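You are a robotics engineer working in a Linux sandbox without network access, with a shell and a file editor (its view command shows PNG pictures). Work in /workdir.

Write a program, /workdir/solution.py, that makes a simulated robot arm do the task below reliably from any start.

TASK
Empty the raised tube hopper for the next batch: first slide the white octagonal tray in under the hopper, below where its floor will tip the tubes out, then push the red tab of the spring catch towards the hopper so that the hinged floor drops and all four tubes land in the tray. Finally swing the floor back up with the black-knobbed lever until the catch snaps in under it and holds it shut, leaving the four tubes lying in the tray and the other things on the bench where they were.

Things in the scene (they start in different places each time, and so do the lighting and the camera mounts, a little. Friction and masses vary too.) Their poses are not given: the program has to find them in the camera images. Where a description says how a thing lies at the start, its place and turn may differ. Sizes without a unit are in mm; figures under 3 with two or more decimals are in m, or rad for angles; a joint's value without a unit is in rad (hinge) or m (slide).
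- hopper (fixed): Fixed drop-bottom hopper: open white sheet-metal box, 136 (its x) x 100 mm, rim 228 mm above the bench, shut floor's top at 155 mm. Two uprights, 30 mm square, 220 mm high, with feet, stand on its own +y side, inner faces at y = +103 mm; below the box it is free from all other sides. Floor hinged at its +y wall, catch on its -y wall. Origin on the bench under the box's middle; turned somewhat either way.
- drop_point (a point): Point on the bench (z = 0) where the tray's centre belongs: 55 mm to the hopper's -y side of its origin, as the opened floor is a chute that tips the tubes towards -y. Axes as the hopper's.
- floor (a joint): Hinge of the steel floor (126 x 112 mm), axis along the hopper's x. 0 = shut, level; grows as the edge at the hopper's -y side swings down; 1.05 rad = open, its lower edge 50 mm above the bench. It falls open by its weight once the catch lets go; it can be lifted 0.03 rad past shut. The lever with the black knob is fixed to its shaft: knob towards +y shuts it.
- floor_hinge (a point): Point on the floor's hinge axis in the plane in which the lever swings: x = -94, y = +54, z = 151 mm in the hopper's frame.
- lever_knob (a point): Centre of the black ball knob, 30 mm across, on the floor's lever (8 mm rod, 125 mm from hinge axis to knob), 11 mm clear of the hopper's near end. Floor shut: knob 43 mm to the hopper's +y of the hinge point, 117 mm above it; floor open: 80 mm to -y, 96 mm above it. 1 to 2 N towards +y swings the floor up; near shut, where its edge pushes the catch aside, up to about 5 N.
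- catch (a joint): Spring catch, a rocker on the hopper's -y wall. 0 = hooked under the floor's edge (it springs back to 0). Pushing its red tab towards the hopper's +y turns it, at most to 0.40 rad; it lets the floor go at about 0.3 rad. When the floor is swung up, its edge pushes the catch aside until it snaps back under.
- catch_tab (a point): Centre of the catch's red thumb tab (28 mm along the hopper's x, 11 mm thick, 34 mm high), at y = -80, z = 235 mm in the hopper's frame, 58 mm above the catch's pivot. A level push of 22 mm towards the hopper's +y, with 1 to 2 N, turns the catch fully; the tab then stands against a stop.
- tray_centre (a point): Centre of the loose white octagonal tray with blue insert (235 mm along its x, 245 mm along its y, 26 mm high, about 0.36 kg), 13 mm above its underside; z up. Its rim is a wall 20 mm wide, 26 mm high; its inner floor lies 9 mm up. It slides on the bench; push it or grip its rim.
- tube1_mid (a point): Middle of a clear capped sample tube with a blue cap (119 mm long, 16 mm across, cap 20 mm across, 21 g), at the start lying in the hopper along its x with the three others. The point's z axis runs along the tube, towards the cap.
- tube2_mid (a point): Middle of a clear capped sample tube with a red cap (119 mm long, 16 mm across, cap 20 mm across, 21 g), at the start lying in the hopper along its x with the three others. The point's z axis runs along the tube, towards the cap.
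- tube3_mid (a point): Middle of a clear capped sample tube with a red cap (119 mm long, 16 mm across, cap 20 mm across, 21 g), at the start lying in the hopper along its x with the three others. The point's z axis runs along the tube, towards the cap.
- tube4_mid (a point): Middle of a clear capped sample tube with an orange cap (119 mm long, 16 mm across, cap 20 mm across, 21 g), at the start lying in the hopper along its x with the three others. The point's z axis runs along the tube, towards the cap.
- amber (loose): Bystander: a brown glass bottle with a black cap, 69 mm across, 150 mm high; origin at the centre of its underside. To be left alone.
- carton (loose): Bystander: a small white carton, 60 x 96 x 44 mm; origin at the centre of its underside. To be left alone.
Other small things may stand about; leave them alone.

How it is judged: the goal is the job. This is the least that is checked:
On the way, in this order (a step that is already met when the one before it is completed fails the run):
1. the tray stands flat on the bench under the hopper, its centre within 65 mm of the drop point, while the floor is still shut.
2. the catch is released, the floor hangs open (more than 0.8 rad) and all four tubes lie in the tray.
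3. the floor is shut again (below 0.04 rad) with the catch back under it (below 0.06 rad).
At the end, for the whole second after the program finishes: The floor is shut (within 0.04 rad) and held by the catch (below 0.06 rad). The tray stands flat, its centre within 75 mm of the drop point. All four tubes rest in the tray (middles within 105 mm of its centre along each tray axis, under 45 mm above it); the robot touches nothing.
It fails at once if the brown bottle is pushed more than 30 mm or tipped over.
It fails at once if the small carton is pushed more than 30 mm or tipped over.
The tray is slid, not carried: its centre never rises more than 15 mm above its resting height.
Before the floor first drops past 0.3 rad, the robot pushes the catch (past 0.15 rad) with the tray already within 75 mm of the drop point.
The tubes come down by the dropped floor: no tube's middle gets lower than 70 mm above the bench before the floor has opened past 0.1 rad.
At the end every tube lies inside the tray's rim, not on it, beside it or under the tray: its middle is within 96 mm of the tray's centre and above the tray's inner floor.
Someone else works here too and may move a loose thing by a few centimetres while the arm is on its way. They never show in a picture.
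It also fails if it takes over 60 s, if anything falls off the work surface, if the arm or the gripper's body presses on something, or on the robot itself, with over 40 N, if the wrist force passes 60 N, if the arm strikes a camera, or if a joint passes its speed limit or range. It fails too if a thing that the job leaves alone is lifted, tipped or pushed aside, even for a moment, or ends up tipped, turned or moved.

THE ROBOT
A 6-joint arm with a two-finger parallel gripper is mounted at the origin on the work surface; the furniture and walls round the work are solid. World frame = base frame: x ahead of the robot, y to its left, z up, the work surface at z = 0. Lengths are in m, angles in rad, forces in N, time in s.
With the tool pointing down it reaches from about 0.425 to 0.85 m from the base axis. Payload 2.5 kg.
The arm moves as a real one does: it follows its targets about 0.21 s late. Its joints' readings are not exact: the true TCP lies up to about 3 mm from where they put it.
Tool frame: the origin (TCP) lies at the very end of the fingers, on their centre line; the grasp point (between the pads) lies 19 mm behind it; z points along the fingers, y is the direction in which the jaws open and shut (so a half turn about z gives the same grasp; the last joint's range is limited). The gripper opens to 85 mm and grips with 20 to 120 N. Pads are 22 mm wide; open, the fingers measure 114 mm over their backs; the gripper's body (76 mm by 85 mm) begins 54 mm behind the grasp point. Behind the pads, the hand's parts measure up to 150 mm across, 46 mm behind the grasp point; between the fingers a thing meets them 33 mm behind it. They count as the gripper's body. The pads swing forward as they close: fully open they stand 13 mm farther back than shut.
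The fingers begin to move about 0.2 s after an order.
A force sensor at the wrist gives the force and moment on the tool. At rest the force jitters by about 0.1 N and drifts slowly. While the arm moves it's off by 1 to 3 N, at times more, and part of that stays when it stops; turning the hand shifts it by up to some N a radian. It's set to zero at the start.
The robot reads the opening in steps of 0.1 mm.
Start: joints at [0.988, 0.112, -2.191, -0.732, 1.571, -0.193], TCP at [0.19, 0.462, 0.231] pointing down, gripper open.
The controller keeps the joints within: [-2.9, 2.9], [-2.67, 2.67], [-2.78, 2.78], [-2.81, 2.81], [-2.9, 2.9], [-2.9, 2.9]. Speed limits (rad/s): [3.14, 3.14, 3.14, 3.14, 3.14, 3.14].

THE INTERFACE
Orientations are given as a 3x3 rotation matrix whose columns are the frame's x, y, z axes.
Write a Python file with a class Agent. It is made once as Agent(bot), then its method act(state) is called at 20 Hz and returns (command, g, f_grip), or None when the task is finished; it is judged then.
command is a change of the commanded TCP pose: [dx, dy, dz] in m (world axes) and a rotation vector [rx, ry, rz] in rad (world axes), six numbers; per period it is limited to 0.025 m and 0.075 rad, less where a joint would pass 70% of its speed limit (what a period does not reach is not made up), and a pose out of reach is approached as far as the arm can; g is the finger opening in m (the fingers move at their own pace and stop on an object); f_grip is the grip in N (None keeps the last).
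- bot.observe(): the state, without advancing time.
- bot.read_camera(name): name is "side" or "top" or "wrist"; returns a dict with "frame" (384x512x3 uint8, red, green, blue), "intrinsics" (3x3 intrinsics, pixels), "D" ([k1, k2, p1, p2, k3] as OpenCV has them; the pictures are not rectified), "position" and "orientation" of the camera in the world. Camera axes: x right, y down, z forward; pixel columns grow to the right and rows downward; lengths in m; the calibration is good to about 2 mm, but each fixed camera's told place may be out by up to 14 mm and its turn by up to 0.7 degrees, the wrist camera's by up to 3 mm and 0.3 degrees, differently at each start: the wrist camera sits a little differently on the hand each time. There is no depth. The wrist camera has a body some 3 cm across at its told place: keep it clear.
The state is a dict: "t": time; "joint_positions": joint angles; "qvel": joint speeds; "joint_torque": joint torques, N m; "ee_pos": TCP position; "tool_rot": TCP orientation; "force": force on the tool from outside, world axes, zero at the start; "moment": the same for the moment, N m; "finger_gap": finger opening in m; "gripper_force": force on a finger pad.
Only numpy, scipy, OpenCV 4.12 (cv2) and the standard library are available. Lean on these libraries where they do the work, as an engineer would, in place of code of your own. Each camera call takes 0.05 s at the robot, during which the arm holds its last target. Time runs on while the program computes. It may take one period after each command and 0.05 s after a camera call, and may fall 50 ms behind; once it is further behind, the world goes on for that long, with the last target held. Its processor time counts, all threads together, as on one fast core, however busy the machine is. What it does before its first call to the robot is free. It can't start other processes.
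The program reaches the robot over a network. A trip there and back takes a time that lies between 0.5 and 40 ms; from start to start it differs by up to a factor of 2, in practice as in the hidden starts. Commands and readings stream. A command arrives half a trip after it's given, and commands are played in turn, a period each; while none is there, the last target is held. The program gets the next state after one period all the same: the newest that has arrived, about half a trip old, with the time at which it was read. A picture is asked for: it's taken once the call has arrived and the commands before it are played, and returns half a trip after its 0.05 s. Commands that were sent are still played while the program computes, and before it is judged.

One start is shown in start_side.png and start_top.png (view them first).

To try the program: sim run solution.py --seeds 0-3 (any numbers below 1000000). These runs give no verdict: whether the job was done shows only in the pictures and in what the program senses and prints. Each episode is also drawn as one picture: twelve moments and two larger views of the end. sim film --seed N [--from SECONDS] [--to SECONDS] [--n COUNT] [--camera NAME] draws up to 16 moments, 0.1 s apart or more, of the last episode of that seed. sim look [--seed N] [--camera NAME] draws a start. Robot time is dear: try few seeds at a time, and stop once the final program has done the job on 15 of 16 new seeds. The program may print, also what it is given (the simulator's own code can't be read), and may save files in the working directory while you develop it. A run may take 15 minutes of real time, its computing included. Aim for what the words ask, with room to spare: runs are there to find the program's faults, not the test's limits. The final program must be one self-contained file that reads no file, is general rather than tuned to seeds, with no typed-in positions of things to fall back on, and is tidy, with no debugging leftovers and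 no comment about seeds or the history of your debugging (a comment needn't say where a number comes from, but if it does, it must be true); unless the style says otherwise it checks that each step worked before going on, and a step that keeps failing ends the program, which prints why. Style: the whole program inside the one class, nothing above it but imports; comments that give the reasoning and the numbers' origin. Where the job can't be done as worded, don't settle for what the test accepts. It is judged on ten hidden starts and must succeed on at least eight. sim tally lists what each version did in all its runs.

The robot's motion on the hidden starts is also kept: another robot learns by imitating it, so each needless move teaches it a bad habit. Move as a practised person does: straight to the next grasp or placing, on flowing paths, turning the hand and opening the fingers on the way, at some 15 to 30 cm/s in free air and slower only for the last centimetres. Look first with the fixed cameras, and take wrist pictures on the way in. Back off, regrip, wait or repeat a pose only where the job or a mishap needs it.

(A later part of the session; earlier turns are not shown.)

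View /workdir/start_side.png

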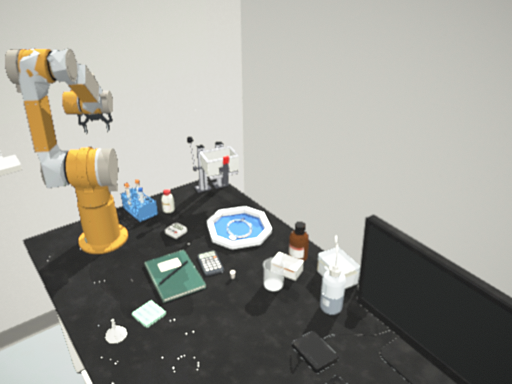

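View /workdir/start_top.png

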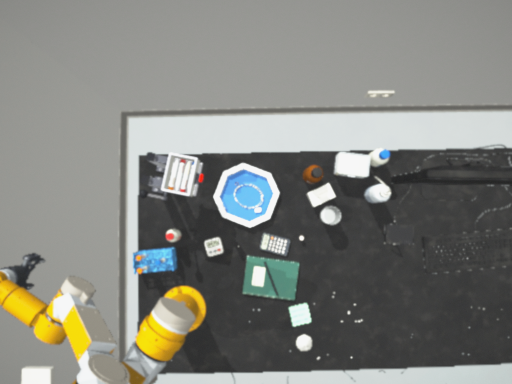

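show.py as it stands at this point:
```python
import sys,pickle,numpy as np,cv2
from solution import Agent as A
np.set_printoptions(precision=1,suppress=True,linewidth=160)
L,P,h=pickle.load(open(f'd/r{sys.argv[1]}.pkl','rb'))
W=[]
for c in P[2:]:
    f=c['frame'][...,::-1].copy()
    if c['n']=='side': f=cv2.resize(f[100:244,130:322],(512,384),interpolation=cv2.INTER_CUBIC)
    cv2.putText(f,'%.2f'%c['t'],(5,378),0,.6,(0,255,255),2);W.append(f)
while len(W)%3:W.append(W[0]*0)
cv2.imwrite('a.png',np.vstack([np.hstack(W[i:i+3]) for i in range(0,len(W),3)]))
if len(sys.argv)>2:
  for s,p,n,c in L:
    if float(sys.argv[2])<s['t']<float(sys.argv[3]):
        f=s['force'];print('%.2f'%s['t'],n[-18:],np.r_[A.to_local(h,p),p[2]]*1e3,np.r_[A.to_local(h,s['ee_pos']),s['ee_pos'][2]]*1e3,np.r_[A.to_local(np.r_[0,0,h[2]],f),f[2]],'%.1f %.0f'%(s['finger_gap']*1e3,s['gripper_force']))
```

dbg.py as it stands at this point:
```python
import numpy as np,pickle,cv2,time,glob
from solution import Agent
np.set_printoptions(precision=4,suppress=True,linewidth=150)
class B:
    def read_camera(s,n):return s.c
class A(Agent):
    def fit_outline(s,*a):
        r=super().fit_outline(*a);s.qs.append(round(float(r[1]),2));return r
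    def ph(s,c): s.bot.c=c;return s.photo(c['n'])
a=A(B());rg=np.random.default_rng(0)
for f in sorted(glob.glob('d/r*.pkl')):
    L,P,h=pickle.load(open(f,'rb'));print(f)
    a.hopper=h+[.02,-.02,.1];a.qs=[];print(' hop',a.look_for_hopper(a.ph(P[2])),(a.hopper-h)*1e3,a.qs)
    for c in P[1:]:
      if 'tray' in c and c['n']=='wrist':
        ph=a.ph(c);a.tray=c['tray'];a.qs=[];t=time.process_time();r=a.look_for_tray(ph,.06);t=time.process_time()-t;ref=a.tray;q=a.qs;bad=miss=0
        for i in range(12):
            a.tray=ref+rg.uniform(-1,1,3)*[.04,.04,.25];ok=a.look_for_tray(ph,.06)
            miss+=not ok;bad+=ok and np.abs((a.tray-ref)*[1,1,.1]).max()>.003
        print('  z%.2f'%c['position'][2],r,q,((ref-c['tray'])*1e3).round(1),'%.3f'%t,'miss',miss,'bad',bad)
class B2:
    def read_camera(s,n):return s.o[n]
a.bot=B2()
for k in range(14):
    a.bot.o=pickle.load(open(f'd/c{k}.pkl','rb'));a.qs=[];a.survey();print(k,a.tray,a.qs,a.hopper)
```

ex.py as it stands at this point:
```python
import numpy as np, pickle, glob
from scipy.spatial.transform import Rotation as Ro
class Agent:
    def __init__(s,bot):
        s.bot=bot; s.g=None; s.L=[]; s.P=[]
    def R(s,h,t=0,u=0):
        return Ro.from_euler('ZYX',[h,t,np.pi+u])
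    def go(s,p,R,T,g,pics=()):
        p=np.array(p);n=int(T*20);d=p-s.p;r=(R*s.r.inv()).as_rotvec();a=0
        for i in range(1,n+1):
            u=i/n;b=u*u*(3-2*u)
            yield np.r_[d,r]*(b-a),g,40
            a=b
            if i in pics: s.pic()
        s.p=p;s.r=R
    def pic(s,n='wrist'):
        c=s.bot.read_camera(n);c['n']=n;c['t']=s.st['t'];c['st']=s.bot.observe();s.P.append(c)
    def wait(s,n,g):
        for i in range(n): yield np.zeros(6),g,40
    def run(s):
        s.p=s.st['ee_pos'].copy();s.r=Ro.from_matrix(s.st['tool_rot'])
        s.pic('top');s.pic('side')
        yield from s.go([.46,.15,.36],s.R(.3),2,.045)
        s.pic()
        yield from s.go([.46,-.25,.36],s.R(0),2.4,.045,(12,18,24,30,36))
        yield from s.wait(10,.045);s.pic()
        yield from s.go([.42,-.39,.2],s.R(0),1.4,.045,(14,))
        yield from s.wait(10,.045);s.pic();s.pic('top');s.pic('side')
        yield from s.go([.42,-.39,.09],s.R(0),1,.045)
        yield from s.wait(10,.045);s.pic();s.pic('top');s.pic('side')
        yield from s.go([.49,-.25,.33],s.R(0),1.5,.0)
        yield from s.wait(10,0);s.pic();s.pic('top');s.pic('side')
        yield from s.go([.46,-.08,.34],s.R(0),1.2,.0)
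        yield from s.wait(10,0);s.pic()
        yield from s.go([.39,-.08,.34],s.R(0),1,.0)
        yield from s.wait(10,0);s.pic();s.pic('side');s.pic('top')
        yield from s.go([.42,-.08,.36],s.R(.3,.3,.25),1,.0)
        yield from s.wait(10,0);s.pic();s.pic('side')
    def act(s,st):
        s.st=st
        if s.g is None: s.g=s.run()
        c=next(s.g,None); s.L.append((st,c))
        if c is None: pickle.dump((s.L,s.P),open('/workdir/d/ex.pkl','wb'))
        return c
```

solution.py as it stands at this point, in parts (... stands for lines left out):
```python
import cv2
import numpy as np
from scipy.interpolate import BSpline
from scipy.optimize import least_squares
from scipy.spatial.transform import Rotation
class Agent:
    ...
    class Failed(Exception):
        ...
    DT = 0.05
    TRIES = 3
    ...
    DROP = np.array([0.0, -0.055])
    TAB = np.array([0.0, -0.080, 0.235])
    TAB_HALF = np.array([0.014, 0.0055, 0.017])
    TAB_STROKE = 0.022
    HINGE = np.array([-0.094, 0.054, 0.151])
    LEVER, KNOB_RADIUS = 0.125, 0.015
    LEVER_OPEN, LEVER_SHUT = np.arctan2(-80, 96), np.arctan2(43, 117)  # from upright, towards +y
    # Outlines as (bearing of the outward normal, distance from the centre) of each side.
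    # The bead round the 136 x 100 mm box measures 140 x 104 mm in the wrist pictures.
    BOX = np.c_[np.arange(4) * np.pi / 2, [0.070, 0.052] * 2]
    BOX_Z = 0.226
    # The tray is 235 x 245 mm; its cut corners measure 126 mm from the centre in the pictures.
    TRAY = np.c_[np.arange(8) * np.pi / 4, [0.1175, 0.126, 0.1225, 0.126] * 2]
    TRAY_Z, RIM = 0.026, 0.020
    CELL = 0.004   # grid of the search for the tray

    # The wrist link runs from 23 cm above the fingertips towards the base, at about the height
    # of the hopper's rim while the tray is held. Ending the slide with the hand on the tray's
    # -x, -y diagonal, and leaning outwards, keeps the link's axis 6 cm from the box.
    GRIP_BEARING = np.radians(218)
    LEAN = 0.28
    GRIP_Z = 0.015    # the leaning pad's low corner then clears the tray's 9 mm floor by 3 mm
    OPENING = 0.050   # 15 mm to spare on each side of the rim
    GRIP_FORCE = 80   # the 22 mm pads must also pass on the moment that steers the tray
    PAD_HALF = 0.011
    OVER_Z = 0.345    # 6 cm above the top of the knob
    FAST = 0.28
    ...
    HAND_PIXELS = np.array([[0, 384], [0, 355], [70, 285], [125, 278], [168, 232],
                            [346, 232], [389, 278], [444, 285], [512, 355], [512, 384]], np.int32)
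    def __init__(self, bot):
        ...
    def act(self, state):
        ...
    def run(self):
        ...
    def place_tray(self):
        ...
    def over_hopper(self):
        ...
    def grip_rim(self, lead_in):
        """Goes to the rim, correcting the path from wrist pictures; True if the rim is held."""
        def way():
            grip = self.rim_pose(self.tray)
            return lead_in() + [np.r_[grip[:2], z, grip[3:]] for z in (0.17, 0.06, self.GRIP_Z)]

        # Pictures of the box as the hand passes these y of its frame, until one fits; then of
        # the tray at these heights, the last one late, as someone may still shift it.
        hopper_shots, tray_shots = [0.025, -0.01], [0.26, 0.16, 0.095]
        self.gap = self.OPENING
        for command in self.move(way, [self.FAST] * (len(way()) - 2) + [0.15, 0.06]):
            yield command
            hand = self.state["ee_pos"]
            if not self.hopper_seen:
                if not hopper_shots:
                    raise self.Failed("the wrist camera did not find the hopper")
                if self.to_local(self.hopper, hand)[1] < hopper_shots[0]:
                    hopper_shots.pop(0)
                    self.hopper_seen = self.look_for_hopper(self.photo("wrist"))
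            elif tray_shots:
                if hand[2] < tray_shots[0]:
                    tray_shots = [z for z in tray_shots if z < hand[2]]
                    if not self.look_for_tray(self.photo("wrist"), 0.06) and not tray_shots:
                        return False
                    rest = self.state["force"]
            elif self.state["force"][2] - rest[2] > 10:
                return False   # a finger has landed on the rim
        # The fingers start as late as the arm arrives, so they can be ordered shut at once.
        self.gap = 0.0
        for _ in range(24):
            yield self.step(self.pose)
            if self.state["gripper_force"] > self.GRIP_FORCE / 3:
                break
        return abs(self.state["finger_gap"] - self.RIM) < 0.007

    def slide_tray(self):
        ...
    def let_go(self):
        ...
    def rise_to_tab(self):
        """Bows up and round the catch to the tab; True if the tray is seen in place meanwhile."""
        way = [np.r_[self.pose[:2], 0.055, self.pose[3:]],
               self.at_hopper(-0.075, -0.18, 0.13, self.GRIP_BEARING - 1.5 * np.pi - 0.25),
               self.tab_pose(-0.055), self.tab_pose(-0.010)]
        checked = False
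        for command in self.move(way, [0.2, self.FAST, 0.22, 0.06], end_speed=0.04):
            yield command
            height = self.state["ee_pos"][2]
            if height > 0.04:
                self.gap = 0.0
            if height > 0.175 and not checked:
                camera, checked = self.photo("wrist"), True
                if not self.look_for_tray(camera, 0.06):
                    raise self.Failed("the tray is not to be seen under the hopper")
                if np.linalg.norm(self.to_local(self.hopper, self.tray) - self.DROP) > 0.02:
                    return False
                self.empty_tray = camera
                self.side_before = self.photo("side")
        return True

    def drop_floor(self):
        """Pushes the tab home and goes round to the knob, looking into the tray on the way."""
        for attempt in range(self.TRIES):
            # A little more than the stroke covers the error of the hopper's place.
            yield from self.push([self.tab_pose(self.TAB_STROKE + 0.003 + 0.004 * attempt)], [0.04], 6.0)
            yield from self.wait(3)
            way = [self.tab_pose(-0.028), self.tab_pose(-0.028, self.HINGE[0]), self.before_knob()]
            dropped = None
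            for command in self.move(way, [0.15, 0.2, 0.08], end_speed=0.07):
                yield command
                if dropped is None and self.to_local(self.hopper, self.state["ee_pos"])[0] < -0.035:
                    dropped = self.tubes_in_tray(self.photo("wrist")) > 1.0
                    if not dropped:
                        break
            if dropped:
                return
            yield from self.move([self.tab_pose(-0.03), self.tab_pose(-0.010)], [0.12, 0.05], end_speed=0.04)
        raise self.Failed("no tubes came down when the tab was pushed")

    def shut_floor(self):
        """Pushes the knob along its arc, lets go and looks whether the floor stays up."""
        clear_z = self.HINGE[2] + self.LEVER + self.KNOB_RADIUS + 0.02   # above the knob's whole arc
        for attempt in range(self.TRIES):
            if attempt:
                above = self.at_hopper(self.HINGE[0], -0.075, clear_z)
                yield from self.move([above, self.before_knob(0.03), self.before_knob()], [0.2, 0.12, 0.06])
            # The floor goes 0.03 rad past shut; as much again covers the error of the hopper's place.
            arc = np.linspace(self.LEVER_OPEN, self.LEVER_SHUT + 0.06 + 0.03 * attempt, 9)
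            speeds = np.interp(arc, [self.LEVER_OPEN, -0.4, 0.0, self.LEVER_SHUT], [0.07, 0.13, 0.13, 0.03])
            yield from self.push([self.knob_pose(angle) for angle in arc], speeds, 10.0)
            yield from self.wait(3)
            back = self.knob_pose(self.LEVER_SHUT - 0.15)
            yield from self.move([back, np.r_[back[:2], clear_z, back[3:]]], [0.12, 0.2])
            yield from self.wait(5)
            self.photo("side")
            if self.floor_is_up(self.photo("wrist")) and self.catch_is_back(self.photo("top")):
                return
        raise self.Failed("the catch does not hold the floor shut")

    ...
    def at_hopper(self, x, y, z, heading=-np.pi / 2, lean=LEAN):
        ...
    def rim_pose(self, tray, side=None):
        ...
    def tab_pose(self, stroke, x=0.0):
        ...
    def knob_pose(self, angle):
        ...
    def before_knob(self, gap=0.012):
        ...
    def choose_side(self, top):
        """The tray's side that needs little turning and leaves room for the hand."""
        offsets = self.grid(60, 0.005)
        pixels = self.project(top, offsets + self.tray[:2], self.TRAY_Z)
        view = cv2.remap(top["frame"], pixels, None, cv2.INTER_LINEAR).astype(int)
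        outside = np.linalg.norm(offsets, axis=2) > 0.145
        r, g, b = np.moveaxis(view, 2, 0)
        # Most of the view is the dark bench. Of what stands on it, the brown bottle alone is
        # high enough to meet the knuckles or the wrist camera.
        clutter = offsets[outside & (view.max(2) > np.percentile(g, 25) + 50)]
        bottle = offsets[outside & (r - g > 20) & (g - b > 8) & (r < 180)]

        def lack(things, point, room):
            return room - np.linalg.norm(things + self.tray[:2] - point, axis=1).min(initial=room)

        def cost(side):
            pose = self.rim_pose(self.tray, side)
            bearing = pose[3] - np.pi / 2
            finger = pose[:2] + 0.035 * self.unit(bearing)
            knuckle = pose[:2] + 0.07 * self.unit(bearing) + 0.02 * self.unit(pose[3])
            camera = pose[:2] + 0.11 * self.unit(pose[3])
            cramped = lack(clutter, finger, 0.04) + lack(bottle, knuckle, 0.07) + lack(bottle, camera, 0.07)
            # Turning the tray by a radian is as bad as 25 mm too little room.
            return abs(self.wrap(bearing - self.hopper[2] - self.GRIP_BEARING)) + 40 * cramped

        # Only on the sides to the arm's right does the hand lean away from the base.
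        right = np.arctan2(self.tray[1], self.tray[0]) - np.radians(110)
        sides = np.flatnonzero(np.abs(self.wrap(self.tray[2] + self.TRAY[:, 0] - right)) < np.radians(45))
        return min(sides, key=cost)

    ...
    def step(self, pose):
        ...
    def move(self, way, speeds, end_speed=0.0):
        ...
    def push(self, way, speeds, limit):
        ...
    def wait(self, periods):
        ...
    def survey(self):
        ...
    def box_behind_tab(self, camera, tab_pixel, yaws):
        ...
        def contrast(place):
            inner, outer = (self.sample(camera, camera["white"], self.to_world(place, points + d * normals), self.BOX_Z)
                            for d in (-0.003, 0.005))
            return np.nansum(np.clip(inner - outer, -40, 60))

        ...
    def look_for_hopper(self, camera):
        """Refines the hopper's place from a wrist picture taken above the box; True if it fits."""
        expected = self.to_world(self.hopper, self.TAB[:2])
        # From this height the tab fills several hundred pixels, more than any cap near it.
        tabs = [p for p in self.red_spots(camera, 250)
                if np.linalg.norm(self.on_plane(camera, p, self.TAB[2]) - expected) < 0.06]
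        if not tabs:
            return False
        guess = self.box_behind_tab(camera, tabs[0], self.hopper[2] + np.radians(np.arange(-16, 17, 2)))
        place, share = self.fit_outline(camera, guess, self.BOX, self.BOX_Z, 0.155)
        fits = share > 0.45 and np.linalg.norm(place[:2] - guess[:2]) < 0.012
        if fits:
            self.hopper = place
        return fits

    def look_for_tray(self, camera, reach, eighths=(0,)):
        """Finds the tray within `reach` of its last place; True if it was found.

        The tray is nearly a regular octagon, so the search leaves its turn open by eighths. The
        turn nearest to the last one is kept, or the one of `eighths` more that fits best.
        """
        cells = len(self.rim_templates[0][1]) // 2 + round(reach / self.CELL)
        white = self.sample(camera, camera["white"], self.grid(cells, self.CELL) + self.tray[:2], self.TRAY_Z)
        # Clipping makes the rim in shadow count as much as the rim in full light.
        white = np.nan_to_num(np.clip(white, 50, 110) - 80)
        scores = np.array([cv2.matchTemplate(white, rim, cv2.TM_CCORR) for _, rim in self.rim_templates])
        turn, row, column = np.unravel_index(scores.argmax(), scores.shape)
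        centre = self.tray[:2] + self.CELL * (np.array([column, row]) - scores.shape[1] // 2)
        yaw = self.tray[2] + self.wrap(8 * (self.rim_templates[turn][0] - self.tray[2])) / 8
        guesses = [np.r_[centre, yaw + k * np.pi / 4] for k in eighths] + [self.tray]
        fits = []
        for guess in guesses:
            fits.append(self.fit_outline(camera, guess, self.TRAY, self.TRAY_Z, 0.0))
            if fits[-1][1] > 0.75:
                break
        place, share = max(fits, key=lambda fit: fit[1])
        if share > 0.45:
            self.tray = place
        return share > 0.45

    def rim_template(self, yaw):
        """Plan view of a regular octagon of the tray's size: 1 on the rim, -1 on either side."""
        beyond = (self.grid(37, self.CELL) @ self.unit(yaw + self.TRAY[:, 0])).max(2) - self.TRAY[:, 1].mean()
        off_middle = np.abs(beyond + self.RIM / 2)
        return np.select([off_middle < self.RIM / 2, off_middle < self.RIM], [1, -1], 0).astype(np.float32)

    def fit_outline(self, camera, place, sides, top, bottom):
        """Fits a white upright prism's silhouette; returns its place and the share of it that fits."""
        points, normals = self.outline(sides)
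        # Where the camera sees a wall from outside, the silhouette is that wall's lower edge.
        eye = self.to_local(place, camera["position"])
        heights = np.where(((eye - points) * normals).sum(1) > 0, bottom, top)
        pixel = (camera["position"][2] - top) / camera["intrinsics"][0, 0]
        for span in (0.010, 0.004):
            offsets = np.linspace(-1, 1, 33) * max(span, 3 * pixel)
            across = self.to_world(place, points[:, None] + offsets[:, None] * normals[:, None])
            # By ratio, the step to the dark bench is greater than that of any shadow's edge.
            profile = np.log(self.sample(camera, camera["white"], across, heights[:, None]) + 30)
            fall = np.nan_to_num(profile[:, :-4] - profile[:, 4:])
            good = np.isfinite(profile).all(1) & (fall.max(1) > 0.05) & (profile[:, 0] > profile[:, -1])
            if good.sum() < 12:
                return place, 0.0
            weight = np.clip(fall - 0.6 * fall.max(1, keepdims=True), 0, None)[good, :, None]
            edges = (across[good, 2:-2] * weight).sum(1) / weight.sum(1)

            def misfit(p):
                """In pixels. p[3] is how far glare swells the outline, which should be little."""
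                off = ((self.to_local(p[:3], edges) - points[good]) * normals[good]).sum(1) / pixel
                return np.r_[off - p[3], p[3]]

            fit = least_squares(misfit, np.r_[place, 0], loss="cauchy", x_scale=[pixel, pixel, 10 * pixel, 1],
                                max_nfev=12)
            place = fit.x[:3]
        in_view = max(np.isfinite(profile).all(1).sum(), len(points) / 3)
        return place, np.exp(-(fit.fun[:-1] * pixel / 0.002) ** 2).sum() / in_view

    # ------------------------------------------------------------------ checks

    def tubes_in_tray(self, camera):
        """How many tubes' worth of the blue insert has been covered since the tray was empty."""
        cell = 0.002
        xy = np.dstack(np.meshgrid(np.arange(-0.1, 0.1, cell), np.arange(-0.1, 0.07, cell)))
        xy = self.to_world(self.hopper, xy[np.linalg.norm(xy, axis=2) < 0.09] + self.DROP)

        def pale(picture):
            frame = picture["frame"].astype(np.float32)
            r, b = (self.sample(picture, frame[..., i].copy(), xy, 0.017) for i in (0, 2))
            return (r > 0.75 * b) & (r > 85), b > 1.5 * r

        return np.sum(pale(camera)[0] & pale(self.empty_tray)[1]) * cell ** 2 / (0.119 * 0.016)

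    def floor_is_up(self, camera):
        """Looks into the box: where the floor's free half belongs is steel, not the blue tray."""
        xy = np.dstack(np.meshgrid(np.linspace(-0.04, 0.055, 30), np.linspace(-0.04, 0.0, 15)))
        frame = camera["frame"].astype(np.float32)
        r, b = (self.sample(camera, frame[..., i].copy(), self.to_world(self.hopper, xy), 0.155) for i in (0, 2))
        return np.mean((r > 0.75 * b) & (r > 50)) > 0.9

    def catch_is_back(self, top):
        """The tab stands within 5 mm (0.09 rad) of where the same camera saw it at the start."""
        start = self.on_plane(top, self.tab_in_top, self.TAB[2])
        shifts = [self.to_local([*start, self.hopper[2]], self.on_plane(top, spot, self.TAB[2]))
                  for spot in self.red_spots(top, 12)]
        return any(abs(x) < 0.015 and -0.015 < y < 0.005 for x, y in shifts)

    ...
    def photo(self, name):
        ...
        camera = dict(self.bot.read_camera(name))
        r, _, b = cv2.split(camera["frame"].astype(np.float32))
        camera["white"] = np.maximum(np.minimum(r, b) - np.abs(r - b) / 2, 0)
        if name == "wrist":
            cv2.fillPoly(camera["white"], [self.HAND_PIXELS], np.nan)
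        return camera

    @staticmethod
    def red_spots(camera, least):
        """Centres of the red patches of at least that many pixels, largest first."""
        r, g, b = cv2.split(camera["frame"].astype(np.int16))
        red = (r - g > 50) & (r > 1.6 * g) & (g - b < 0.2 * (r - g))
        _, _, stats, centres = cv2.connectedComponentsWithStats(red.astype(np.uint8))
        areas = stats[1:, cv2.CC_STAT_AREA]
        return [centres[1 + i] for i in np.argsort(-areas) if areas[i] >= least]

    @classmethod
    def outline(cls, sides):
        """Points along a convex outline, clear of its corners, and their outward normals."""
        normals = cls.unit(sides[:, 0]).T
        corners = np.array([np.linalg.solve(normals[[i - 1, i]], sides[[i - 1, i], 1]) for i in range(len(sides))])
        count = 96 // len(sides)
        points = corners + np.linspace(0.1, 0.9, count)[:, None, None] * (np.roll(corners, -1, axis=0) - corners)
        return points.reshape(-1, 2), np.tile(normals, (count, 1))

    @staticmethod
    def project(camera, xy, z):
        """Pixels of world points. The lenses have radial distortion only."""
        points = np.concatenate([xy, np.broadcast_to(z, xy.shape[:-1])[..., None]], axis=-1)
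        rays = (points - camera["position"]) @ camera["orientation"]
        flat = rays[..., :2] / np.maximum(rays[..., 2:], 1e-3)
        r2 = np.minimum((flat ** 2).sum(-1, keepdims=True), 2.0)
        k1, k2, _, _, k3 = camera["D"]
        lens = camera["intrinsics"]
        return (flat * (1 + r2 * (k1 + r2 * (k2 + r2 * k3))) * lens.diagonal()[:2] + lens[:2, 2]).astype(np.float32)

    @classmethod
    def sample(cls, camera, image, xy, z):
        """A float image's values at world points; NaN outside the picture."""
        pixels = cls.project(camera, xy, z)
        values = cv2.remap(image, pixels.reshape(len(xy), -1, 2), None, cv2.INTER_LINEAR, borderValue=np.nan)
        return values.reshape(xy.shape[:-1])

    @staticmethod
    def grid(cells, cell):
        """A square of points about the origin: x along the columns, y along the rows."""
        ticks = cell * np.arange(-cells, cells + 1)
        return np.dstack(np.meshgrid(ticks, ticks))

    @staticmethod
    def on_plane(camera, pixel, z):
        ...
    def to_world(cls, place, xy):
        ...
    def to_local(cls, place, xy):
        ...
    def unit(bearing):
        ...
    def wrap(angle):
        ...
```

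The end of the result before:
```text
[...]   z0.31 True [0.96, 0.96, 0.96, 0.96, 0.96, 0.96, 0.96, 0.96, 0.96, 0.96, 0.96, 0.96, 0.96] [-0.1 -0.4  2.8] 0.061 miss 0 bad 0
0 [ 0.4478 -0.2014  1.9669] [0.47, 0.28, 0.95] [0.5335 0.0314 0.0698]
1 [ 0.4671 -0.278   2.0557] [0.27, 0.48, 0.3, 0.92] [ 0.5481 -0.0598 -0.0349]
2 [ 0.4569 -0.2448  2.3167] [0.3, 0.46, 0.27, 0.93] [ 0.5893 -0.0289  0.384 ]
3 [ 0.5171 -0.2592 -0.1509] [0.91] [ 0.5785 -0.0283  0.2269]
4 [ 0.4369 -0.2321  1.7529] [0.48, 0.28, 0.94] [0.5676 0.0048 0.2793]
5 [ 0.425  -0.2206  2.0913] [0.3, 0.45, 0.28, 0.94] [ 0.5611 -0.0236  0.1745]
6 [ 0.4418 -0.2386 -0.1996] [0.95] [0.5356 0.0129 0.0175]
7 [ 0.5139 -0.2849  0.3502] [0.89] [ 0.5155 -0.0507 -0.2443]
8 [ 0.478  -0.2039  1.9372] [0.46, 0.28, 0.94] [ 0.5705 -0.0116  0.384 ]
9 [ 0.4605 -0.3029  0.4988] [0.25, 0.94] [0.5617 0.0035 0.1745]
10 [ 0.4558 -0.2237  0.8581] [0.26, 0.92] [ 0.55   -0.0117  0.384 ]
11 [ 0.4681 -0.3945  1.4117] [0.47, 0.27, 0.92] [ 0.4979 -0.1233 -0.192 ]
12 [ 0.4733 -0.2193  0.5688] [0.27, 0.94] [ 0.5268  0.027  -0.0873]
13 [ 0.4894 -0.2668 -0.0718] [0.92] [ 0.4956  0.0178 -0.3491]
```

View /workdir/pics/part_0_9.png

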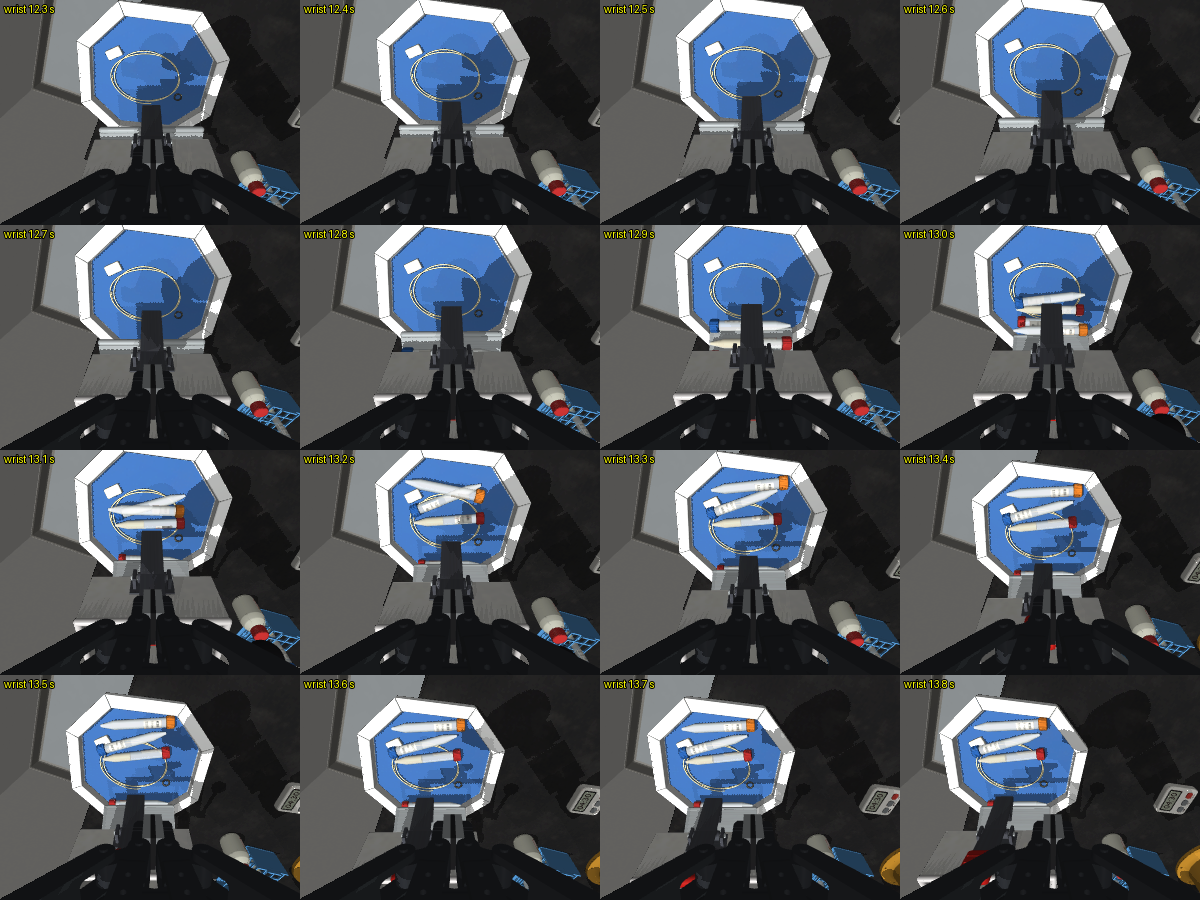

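```bash
cd /workdir; python3 show.py 7195 12.4 13.3; python3 - <<'E'
exec(open('ed.py').read())
rep("    def look_for_tray","    def rim_template",'''    def look_for_tray(self, camera, reach, eighths=(0,)):
        """Finds the tray within `reach` of its last place; True if it was found."""
        place, share = self.fit_outline(camera, self.tray, self.TRAY, self.TRAY_Z, 0.0)
        if share < 0.75:
            # The search leaves the turn open by eighths; the fit tells these apart.
            guess = self.search_rim(camera, reach)
            fits = [self.fit_outline(camera, guess + [0, 0, k * np.pi / 4], self.TRAY, self.TRAY_Z, 0.0)
                    for k in eighths]
            place, share = max(fits + [(place, share)], key=lambda fit: fit[1])
        if share > 0.5:
            self.tray = place
        return share > 0.5

    def search_rim(self, camera, reach):
        """The place where a regular octagon fits best, at the turn nearest to the tray's last."""
        cells = len(self.rim_templates[0][1]) // 2 + round(reach / self.CELL)
        white = self.sample(camera, self.grid(cells, self.CELL) + self.tray[:2], self.TRAY_Z)
        # Clipping makes the rim in shadow count as much as the rim in full light.
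        white = np.nan_to_num(np.clip(white, 50, 110) - 80)
        scores = np.array([cv2.matchTemplate(white, rim, cv2.TM_CCORR) for _, rim in self.rim_templates])
        turn, row, column = np.unravel_index(scores.argmax(), scores.shape)
        shift = self.CELL * (np.array([column, row]) - scores.shape[1] // 2)
        return self.tray + np.r_[shift, self.wrap(8 * (self.rim_templates[turn][0] - self.tray[2])) / 8]

''')
sub('self.sample(camera, camera["white"], ','self.sample(camera, ',2)
sub("heights[:, None]) + 30)","heights[:, None]) + 50)")
sub("for span in (0.010, 0.004):","for span in (0.012, 0.005):")
sub("[0.26, 0.16, 0.095]","[0.25, 0.15, 0.11]")
rep("    @classmethod\n    def sample","    @staticmethod\n    def grid",'''    @classmethod
    def sample(cls, camera, xy, z, layer="white"):
        """A picture's values at a 2-D or 1-D array of world points; NaN where they are not seen."""
        image = camera[layer].astype(np.float32, copy=False)
        pixels = cls.project(camera, xy, z).reshape(len(xy), -1, 2)
        values = cv2.remap(image, pixels, None, cv2.INTER_LINEAR, borderValue=[np.nan] * 3)
        return values.reshape(xy.shape[:-1] + image.shape[2:])

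''')
sub('''        pixels = self.project(top, offsets + self.tray[:2], self.TRAY_Z)
        view = cv2.remap(top["frame"], pixels, None, cv2.INTER_LINEAR).astype(int)
''','''        view = self.sample(top, offsets + self.tray[:2], self.TRAY_Z, "frame")
''')
sub("np.percentile(g, 25)","np.nanpercentile(g, 25)")
sub('''                self.side_before = self.photo("side")\n''','')
sub('''            self.photo("side")\n''','')
sub('''                    dropped = self.tubes_in_tray(self.photo("wrist")) > 1.0
                    if not dropped:
''','''                    inside, outside = self.tubes_down(self.photo("wrist"))
                    if outside > 0.4:
                        raise self.Failed("a tube has landed beside the tray")
                    # Tubes cross and the open floor hides the far rim: four show as two to three.
                    dropped = inside > 1.0
                    if not dropped:
''')
sub('''            if self.floor_is_up(self.photo("wrist")) and self.catch_is_back(self.photo("top")):
''','''            camera = self.photo("wrist")
            if self.floor_is_up(camera) and self.catch_is_back(self.photo("top")):
                if self.cap_in_box(camera):
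                    raise self.Failed("a tube has stayed in the hopper")
''')
rep("    def tubes_in_tray","    def catch_is_back",'''    def tubes_down(self, camera):
        """How many tubes' worth of white is new in the tray, and on the bench round it."""
        cell = 0.003
        offsets = self.grid(75, cell)
        xy = self.to_world(self.hopper, offsets + self.DROP)
        before, after = (self.sample(picture, xy, 0.013) for picture in (self.empty_tray, camera))
        # The two pictures come from different places, so edges shift a little: keep off them.
        was_dark = cv2.erode((before < 55).astype(np.uint8), np.ones((3, 3))) > 0
        new = was_dark & (after > 85)
        radius, y = np.linalg.norm(offsets, axis=2), offsets[..., 1]
        inside = (radius < 0.095) & (y < 0.065)
        outside = (radius > 0.145) & (radius < 0.22) & (y < 0.03)
        return [np.sum(new & region) * cell ** 2 / self.TUBE_AREA for region in (inside, outside)]

    def floor_is_up(self, camera):
        """Looks into the box: where the floor's free half belongs is steel, not the blue tray."""
        xy = self.to_world(self.hopper, self.grid(10, 0.002) * [2, 1] + [0.01, -0.02])
        return np.mean(self.sample(camera, xy, self.FLOOR_Z) > 45) > 0.9

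    def cap_in_box(self, camera):
        """Steel and white sheet have no colour; a quarter of a cap's worth of it is a tube."""
        xy = self.to_world(self.hopper, self.grid(20, 0.002) * [1.4, 1])
        coloured = np.ptp(self.sample(camera, xy, self.FLOOR_Z + 0.01, "frame"), axis=2) > 60
        return coloured.sum() * 1.4 * 0.002 ** 2 > 60e-6

''')
sub("    BOX_Z = 0.226\n","    BOX_Z, FLOOR_Z = 0.226, 0.155\n")
sub("self.BOX_Z, 0.155)","self.BOX_Z, self.FLOOR_Z)")
sub("    CELL = 0.004 ","    TUBE_AREA = 0.119 * 0.016\n    CELL = 0.004 ")
save()
t=open('tail.txt').read()
t=t.replace("tubes_in_tray","tubes_down").replace("'  tubes %.2f'%r","'  tubes',np.array(r)").replace("        if c is None:\n","        if c is None:\n            s.photo('side');s.photo('top')\n")
open('tail.txt','w').write(t)
E
cat >> dbg.py <<'E'
a.bot=B()
for f in sorted(glob.glob('d/r*.pkl')):
    if '9863' in f: continue
    L,P,h=pickle.load(open(f,'rb'));W=[c for c in P if c['n']=='wrist'];a.hopper=h
    a.empty_tray=a.ph(W[-3]);c=dict(W[-2]);r=a.tubes_down(a.ph(c))
    c['frame']=c['frame'].copy();p=a.project(c,a.to_world(h,np.array([[-.09,-.195],[-.17,-.11]])),.008).astype(int);cv2.line(c['frame'],tuple(p[0].tolist()),tuple(p[1].tolist()),(200,200,200),15)
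    print(f,np.array(r),'fake stray',np.array(a.tubes_down(a.ph(c))),a.floor_is_up(a.ph(W[-1])),a.cap_in_box(a.ph(W[-1])),'full box:',a.cap_in_box(a.ph(W[0])), np.percentile(a.sample(a.ph(W[-1]),a.to_world(h,a.grid(10,.002)*[2,1]+[.01,-.02]),.155),5))
E
python3 dbg.py
```

```text
12.44 drop_floor/push [  0.  -77.5 229. ] [  1.  -87.7 230.8] [-3.7 -0.7  1.5] 0.0 1
12.49 drop_floor/push [ -0.  -75.6 229. ] [  1.  -85.5 230.6] [-3.3 -0.8  1. ] 0.0 1
12.54 drop_floor/push [ -0.  -73.7 229. ] [  1.  -83.4 230.5] [-3.2 -1.   1.1] 0.0 1
12.59 drop_floor/push [  0.  -71.9 229. ] [  1.  -81.3 230.3] [-2.8 -0.4  1. ] -0.0 1
12.64 drop_floor/push [  0.  -71.1 229. ] [  1.  -79.3 230.3] [-3.  -0.4  1. ] -0.0 1
12.69 drop_floor/wait [  0.  -71.1 229. ] [  1.  -77.5 230.3] [-3.2 -0.7  1.5] -0.0 1
12.74 drop_floor/wait [  0.  -71.1 229. ] [  1.  -75.5 230.3] [-3.3 -0.9  0.8] 0.0 1
12.79 drop_floor/wait [  0.  -71.1 229. ] [  1.1 -73.9 230.3] [-3.5 -1.1  1.2] -0.0 1
12.84 drop_floor [ -0. -72. 229.] [  1.  -72.9 230.5] [-3.  -1.3  1.3] -0.0 1
12.89 drop_floor [ -0.  -74.5 229. ] [  1.1 -72.2 230.5] [-3.6 -1.4  2.1] -0.0 1
12.94 drop_floor [ -0.3 -78.7 229. ] [  1.1 -71.8 230.6] [-3.7 -1.5  2.5] -0.0 1
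12.99 drop_floor [ -0.9 -84.6 229. ] [  1.1 -71.6 230.4] [-3.3 -1.4  2.7] -0.0 1
13.04 drop_floor [ -2.3 -91.7 229. ] [  1.  -71.7 230.3] [-3.2 -1.   0.3] -0.0 1
13.09 drop_floor [ -4.5 -98.8 229. ] [  1.1 -72.6 230.3] [-4.4  0.3 -1.1] 0.0 1
13.14 drop_floor [  -7.9 -105.6  229. ] [  1.  -75.2 230.3] [-4.1  0.4 -1.2] 0.0 1
13.19 drop_floor [ -12.5 -111.6  229. ] [  0.7 -79.5 230.3] [-4.3 -0.5 -0.3] 0.0 1
13.24 drop_floor [ -18.4 -116.7  229. ] [ -0.3 -85.  230.3] [-2.9 -0.9 -0.5] 0.0 1
13.29 drop_floor [ -25.4 -120.4  229. ] [ -2.1 -91.1 230.1] [-2.1 -0.2 -0. ] 0.0 0
d/r6583.pkl
 hop True [ 1.4937  1.0797 -2.6326] [0.75]
  z0.38 True [0.97, 0.97, 0.1, 0.97, 0.94, 0.0, 0.55, 0.0, 0.97, 0.24, 0.97, 0.97, 0.28, 0.97, 0.44, 0.97, 0.0, 0.97, 0.84, 0.97] [-0.1 -0.  -0. ] 0.019 miss 0 bad 2
  z0.27 True [0.99, 0.0, 0.99, 0.99, 0.99, 0.0, 0.99, 0.0, 0.99, 0.0, 0.99, 0.0, 0.99, 0.23, 0.99, 0.0, 0.99, 0.98, 0.0, 0.99, 0.99] [ 0.4 -0.1  2.3] 0.018 miss 0 bad 0
  z0.21 True [0.72, 0.72, 0.0, 0.72, 0.74, 0.72, 0.0, 0.72, 0.75, 0.72, 0.75, 0.72, 0.0, 0.72, 0.0, 0.72, 0.0, 0.72, 0.0, 0.72, 0.0, 0.72, 0.0, 0.72, 0.68, 0.72] [-0.6  0.6  0.3] 0.074 miss 0 bad 1
  z0.30 True [0.79, 0.25, 0.8, 0.13, 0.79, 0.3, 0.79, 0.17, 0.79, 0.74, 0.79, 0.65, 0.79, 0.0, 0.8, 0.84, 0.39, 0.79, 0.32, 0.79, 0.0, 0.79, 0.0, 0.79] [0.6 0.8 5.8] 0.020 miss 0 bad 0
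d/r6797.pkl
 hop True [-9.7568 -1.645  -0.9989] [0.83]
  z0.39 True [0.99, 0.23, 0.99, 0.99, 0.19, 0.99, 0.32, 0.99, 0.12, 0.99, 0.21, 0.99, 0.13, 0.99, 0.27, 0.99, 0.26, 0.99, 0.23, 0.99, 0.16, 0.99, 0.11, 0.99] [-0.2  0.1 -0. ] 0.024 miss 0 bad 0
  z0.27 True [0.99, 0.0, 0.99, 0.0, 0.99, 0.0, 0.99, 0.33, 0.99, 0.16, 0.99, 0.0, 0.99, 0.25, 0.99, 0.6, 0.99, 0.88, 0.18, 0.99, 0.0, 0.99, 0.0, 0.99] [-0.9  2.1 -2. ] 0.026 miss 0 bad 0
  z0.21 True [0.72, 0.78, 0.0, 0.51, 0.0, 0.78, 0.0, 0.78, 0.0, 0.78, 0.42, 0.78, 0.78, 0.37, 0.78, 0.0, 0.78, 0.32, 0.4, 0.0, 0.4, 0.0, 0.78, 0.0, 0.78] [-1.9  4.   0.1] 0.071 miss 2 bad 1
  z0.26 True [0.99, 0.0, 0.99, 0.0, 0.99, 0.0, 0.99, 0.0, 0.99, 1.0, 0.0, 0.99, 0.0, 0.99, 0.0, 0.99, 0.0, 0.99, 0.0, 0.99, 0.0, 0.99, 0.31, 0.99] [-0.2  0.4  2.7] 0.014 miss 0 bad 0
  z0.26 True [0.99, 0.36, 0.99, 0.5, 0.99, 0.99, 0.0, 0.99, 0.0, 0.99, 0.93, 0.0, 0.99, 0.0, 0.99, 0.0, 0.99, 0.5, 0.99, 0.0, 0.99, 0.0, 0.99] [-0.2  0.4  4.6] 0.014 miss 0 bad 0
  z0.21 True [0.72, 0.37, 0.29, 0.72, 0.72, 0.72, 0.0, 0.41, 0.0, 0.72, 0.0, 0.41, 0.0, 0.72, 0.0, 0.57, 0.0, 0.69, 0.0, 0.72, 0.46, 0.4, 0.0, 0.42, 0.0, 0.41] [-0.5  0.7  3.7] 0.102 miss 5 bad 0
  z0.30 True [0.88, 0.2, 0.88, 0.23, 0.88, 0.18, 0.88, 0.0, 0.88, 0.42, 0.87, 0.28, 0.88, 0.84, 0.29, 0.88, 0.22, 0.87, 0.0, 0.88, 0.2, 0.87, 0.22, 0.88] [ 0.6 -0.8 10.1] 0.028 miss 0 bad 0
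d/r7195.pkl
 hop True [-0.2055 -0.0991 -1.4696] [0.96]
  z0.39 True [0.99, 0.0, 0.99, 0.98, 0.12, 0.99, 0.19, 0.99, 0.24, 0.99, 0.0, 0.99, 0.3, 0.99, 0.27, 0.99, 0.99, 0.24, 0.99, 0.0, 0.99, 1.0] [-0.2  0.   0.6] 0.016 miss 0 bad 0
  z0.27 True [0.93, 0.93, 0.93, 0.0, 0.93, 0.0, 0.93, 0.0, 0.93, 0.0, 0.93, 0.0, 0.93, 0.93, 0.0, 0.93, 0.0, 0.93, 0.0, 0.93, 0.0, 0.93] [-1.7 -0.5  4.1] 0.012 miss 0 bad 0
  z0.21 True [0.68, 0.71, 0.0, 0.71, 0.0, 0.71, 0.0, 0.71, 0.47, 0.71, 0.72, 0.71, 0.0, 0.71, 0.71, 0.68, 0.67, 0.72, 0.69, 0.72, 0.8, 0.0, 0.71, 0.0, 0.71] [-4.8  0.6  4.4] 0.067 miss 0 bad 1
  z0.26 True [0.82, 0.5, 0.88, 0.0, 0.88, 0.75, 0.88, 0.0, 0.88, 0.0, 0.88, 0.58, 0.88, 0.0, 0.88, 0.53, 0.88, 0.29, 0.88, 0.0, 0.88, 0.51, 0.88, 0.0, 0.88] [-4.3  0.3  1.7] 0.015 miss 0 bad 0
  z0.26 True [0.81, 0.0, 0.82, 0.0, 0.83, 0.0, 0.83, 0.0, 0.83, 0.0, 0.83, 0.0, 0.83, 0.68, 0.83, 0.0, 0.83, 0.0, 0.83, 0.0, 0.83, 0.86, 0.0, 0.84] [-0.5  0.3  1.1] 0.027 miss 0 bad 12
  z0.21 True [0.72, 0.75, 0.37, 0.75, 0.0, 0.75, 0.0, 0.75, 0.0, 0.75, 0.49, 0.72, 0.0, 0.72, 0.73, 0.75, 0.0, 0.72, 0.0, 0.75, 0.0, 0.72, 0.0, 0.72, 0.44, 0.72] [-5.1  0.4  2. ] 0.111 miss 0 bad 0
  z0.30 True [0.8, 0.21, 0.83, 0.83, 0.3, 0.81, 0.19, 0.8, 0.25, 0.85, 0.0, 0.84, 0.0, 0.81, 0.25, 0.81, 0.81, 0.23, 0.83, 0.3, 0.81, 0.75, 0.8] [-1.3  1.2  8.9] 0.033 miss 0 bad 0
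d/r8250.pkl
 hop True [-0.1014 -0.1392 -2.359 ] [0.92]
  z0.39 True [1.0, 0.98, 0.22, 1.0, 0.27, 1.0, 0.0, 1.0, 0.23, 1.0, 0.14, 1.0, 0.19, 1.0, 0.28, 1.0, 0.26, 1.0, 0.13, 1.0, 0.16, 1.0, 0.32, 1.0] [-0.2 -0.   0.2] 0.017 miss 0 bad 0
  z0.27 True [0.99, 0.0, 0.99, 0.0, 0.99, 0.0, 0.99, 0.0, 0.99, 0.19, 0.99, 0.0, 0.99, 0.74, 0.99, 0.23, 0.99, 0.75, 0.99, 0.0, 0.99, 0.37, 0.99, 0.0, 0.99] [-0.2  0.1  0.3] 0.016 miss 0 bad 0
  z0.21 True [0.69, 0.69, 0.44, 0.69, 0.0, 0.69, 0.0, 0.69, 0.0, 0.72, 0.0, 0.69, 0.0, 0.44, 0.0, 0.38, 0.0, 0.66, 0.29, 0.37, 0.25, 0.67, 0.0, 0.65, 0.0, 0.66] [-0.7  0.3 12.6] 0.072 miss 3 bad 0
  z0.30 True [0.85, 0.85, 0.29, 0.86, 0.0, 0.86, 0.34, 0.87, 0.34, 0.86, 0.87, 0.19, 0.86, 0.0, 0.86, 0.0, 0.86, 0.0, 0.86, 0.29, 0.86, 0.22, 0.87] [-1.5  0.5 -2.4] 0.019 miss 0 bad 0
d/r9863.pkl
 hop True [ 0.6185 -0.2219 -1.689 ] [0.86]
  z0.39 True [0.99, 0.23, 0.99, 0.13, 0.99, 0.0, 0.99, 0.28, 0.99, 0.22, 0.99, 0.99, 0.51, 0.99, 0.14, 0.99, 0.26, 0.99, 0.82, 0.29, 0.99, 0.16, 0.99] [-0.1  0.1  0. ] 0.017 miss 0 bad 0
  z0.27 True [0.98, 0.0, 0.98, 0.0, 0.98, 0.3, 0.98, 0.0, 0.98, 0.98, 0.21, 0.98, 0.35, 0.98, 0.25, 0.98, 0.0, 0.98, 0.3, 0.98, 0.99, 0.99] [-0.2  0.3 -1.3] 0.025 miss 0 bad 0
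  z0.20 True [0.66, 0.53, 0.0, 0.66, 0.0, 0.66, 0.0, 0.59, 0.36, 0.65, 0.0, 0.62, 0.56, 0.66, 0.0, 0.59, 0.56, 0.58, 0.0, 0.65, 0.0, 0.61, 0.0, 0.66, 0.73, 0.66] [0.8 1.5 0.9] 0.068 miss 0 bad 0
  z0.31 True [0.96, 0.09, 0.96, 0.32, 0.96, 0.33, 0.96, 0.31, 0.96, 0.12, 0.96, 0.96, 0.13, 0.96, 0.21, 0.96, 0.15, 0.96, 0.0, 0.96, 0.52, 0.96, 0.46, 0.96] [-0.1 -0.3  2.8] 0.019 miss 0 bad 0
0 [ 0.4478 -0.2014  1.967 ] [0.2, 0.47, 0.28, 0.95, 0.3] [0.5335 0.0314 0.0698]
1 [ 0.4671 -0.278   2.0558] [0.25, 0.27, 0.47, 0.3, 0.92] [ 0.5481 -0.0598 -0.0349]
2 [ 0.4568 -0.2448  2.3165] [0.3, 0.3, 0.45, 0.27, 0.93] [ 0.5893 -0.0289  0.384 ]
3 [ 0.5171 -0.2592 -0.1503] [0.9] [ 0.5785 -0.0283  0.2269]
4 [ 0.4369 -0.2321  1.7529] [0.45, 0.48, 0.28, 0.94, 0.29] [0.5676 0.0048 0.2793]
5 [ 0.425  -0.2206  2.0916] [0.21, 0.3, 0.46, 0.28, 0.94] [ 0.5611 -0.0236  0.1745]
6 [ 0.4417 -0.2387 -0.1968] [0.95] [0.5356 0.0129 0.0175]
7 [ 0.514  -0.2849  0.3502] [0.35, 0.89, 0.33, 0.44, 0.23] [ 0.5155 -0.0507 -0.2443]
8 [ 0.478  -0.2039  1.937 ] [0.24, 0.46, 0.27, 0.94, 0.28] [ 0.5705 -0.0116  0.384 ]
9 [ 0.4605 -0.3029  0.4992] [0.23, 0.25, 0.95, 0.23, 0.47] [0.5617 0.0035 0.1745]
10 [ 0.4558 -0.2237  0.8582] [0.3, 0.27, 0.92, 0.25, 0.41] [ 0.55   -0.0117  0.384 ]
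11 [ 0.4681 -0.3945  1.4118] [0.45, 0.47, 0.27, 0.92, 0.3] [ 0.4979 -0.1233 -0.192 ]
12 [ 0.4733 -0.2193  0.5688] [0.2, 0.28, 0.95, 0.3, 0.46] [ 0.5268  0.027  -0.0873]
13 [ 0.4894 -0.2668 -0.0735] [0.92] [ 0.4956  0.0178 -0.3491]
d/r6583.pkl [2.1129 0.    ] fake stray [2.1129 0.9785] True False full box: True 154.04199
d/r6797.pkl [1.4512 0.0614] fake stray [1.4512 1.0399] True False full box: True 196.61914
d/r7195.pkl [1.9947 0.    ] fake stray [1.9947 0.9832] True False full box: True 126.69922
d/r8250.pkl [1.4795 0.    ] fake stray [1.4795 0.9832] True False full box: True 124.74805
```

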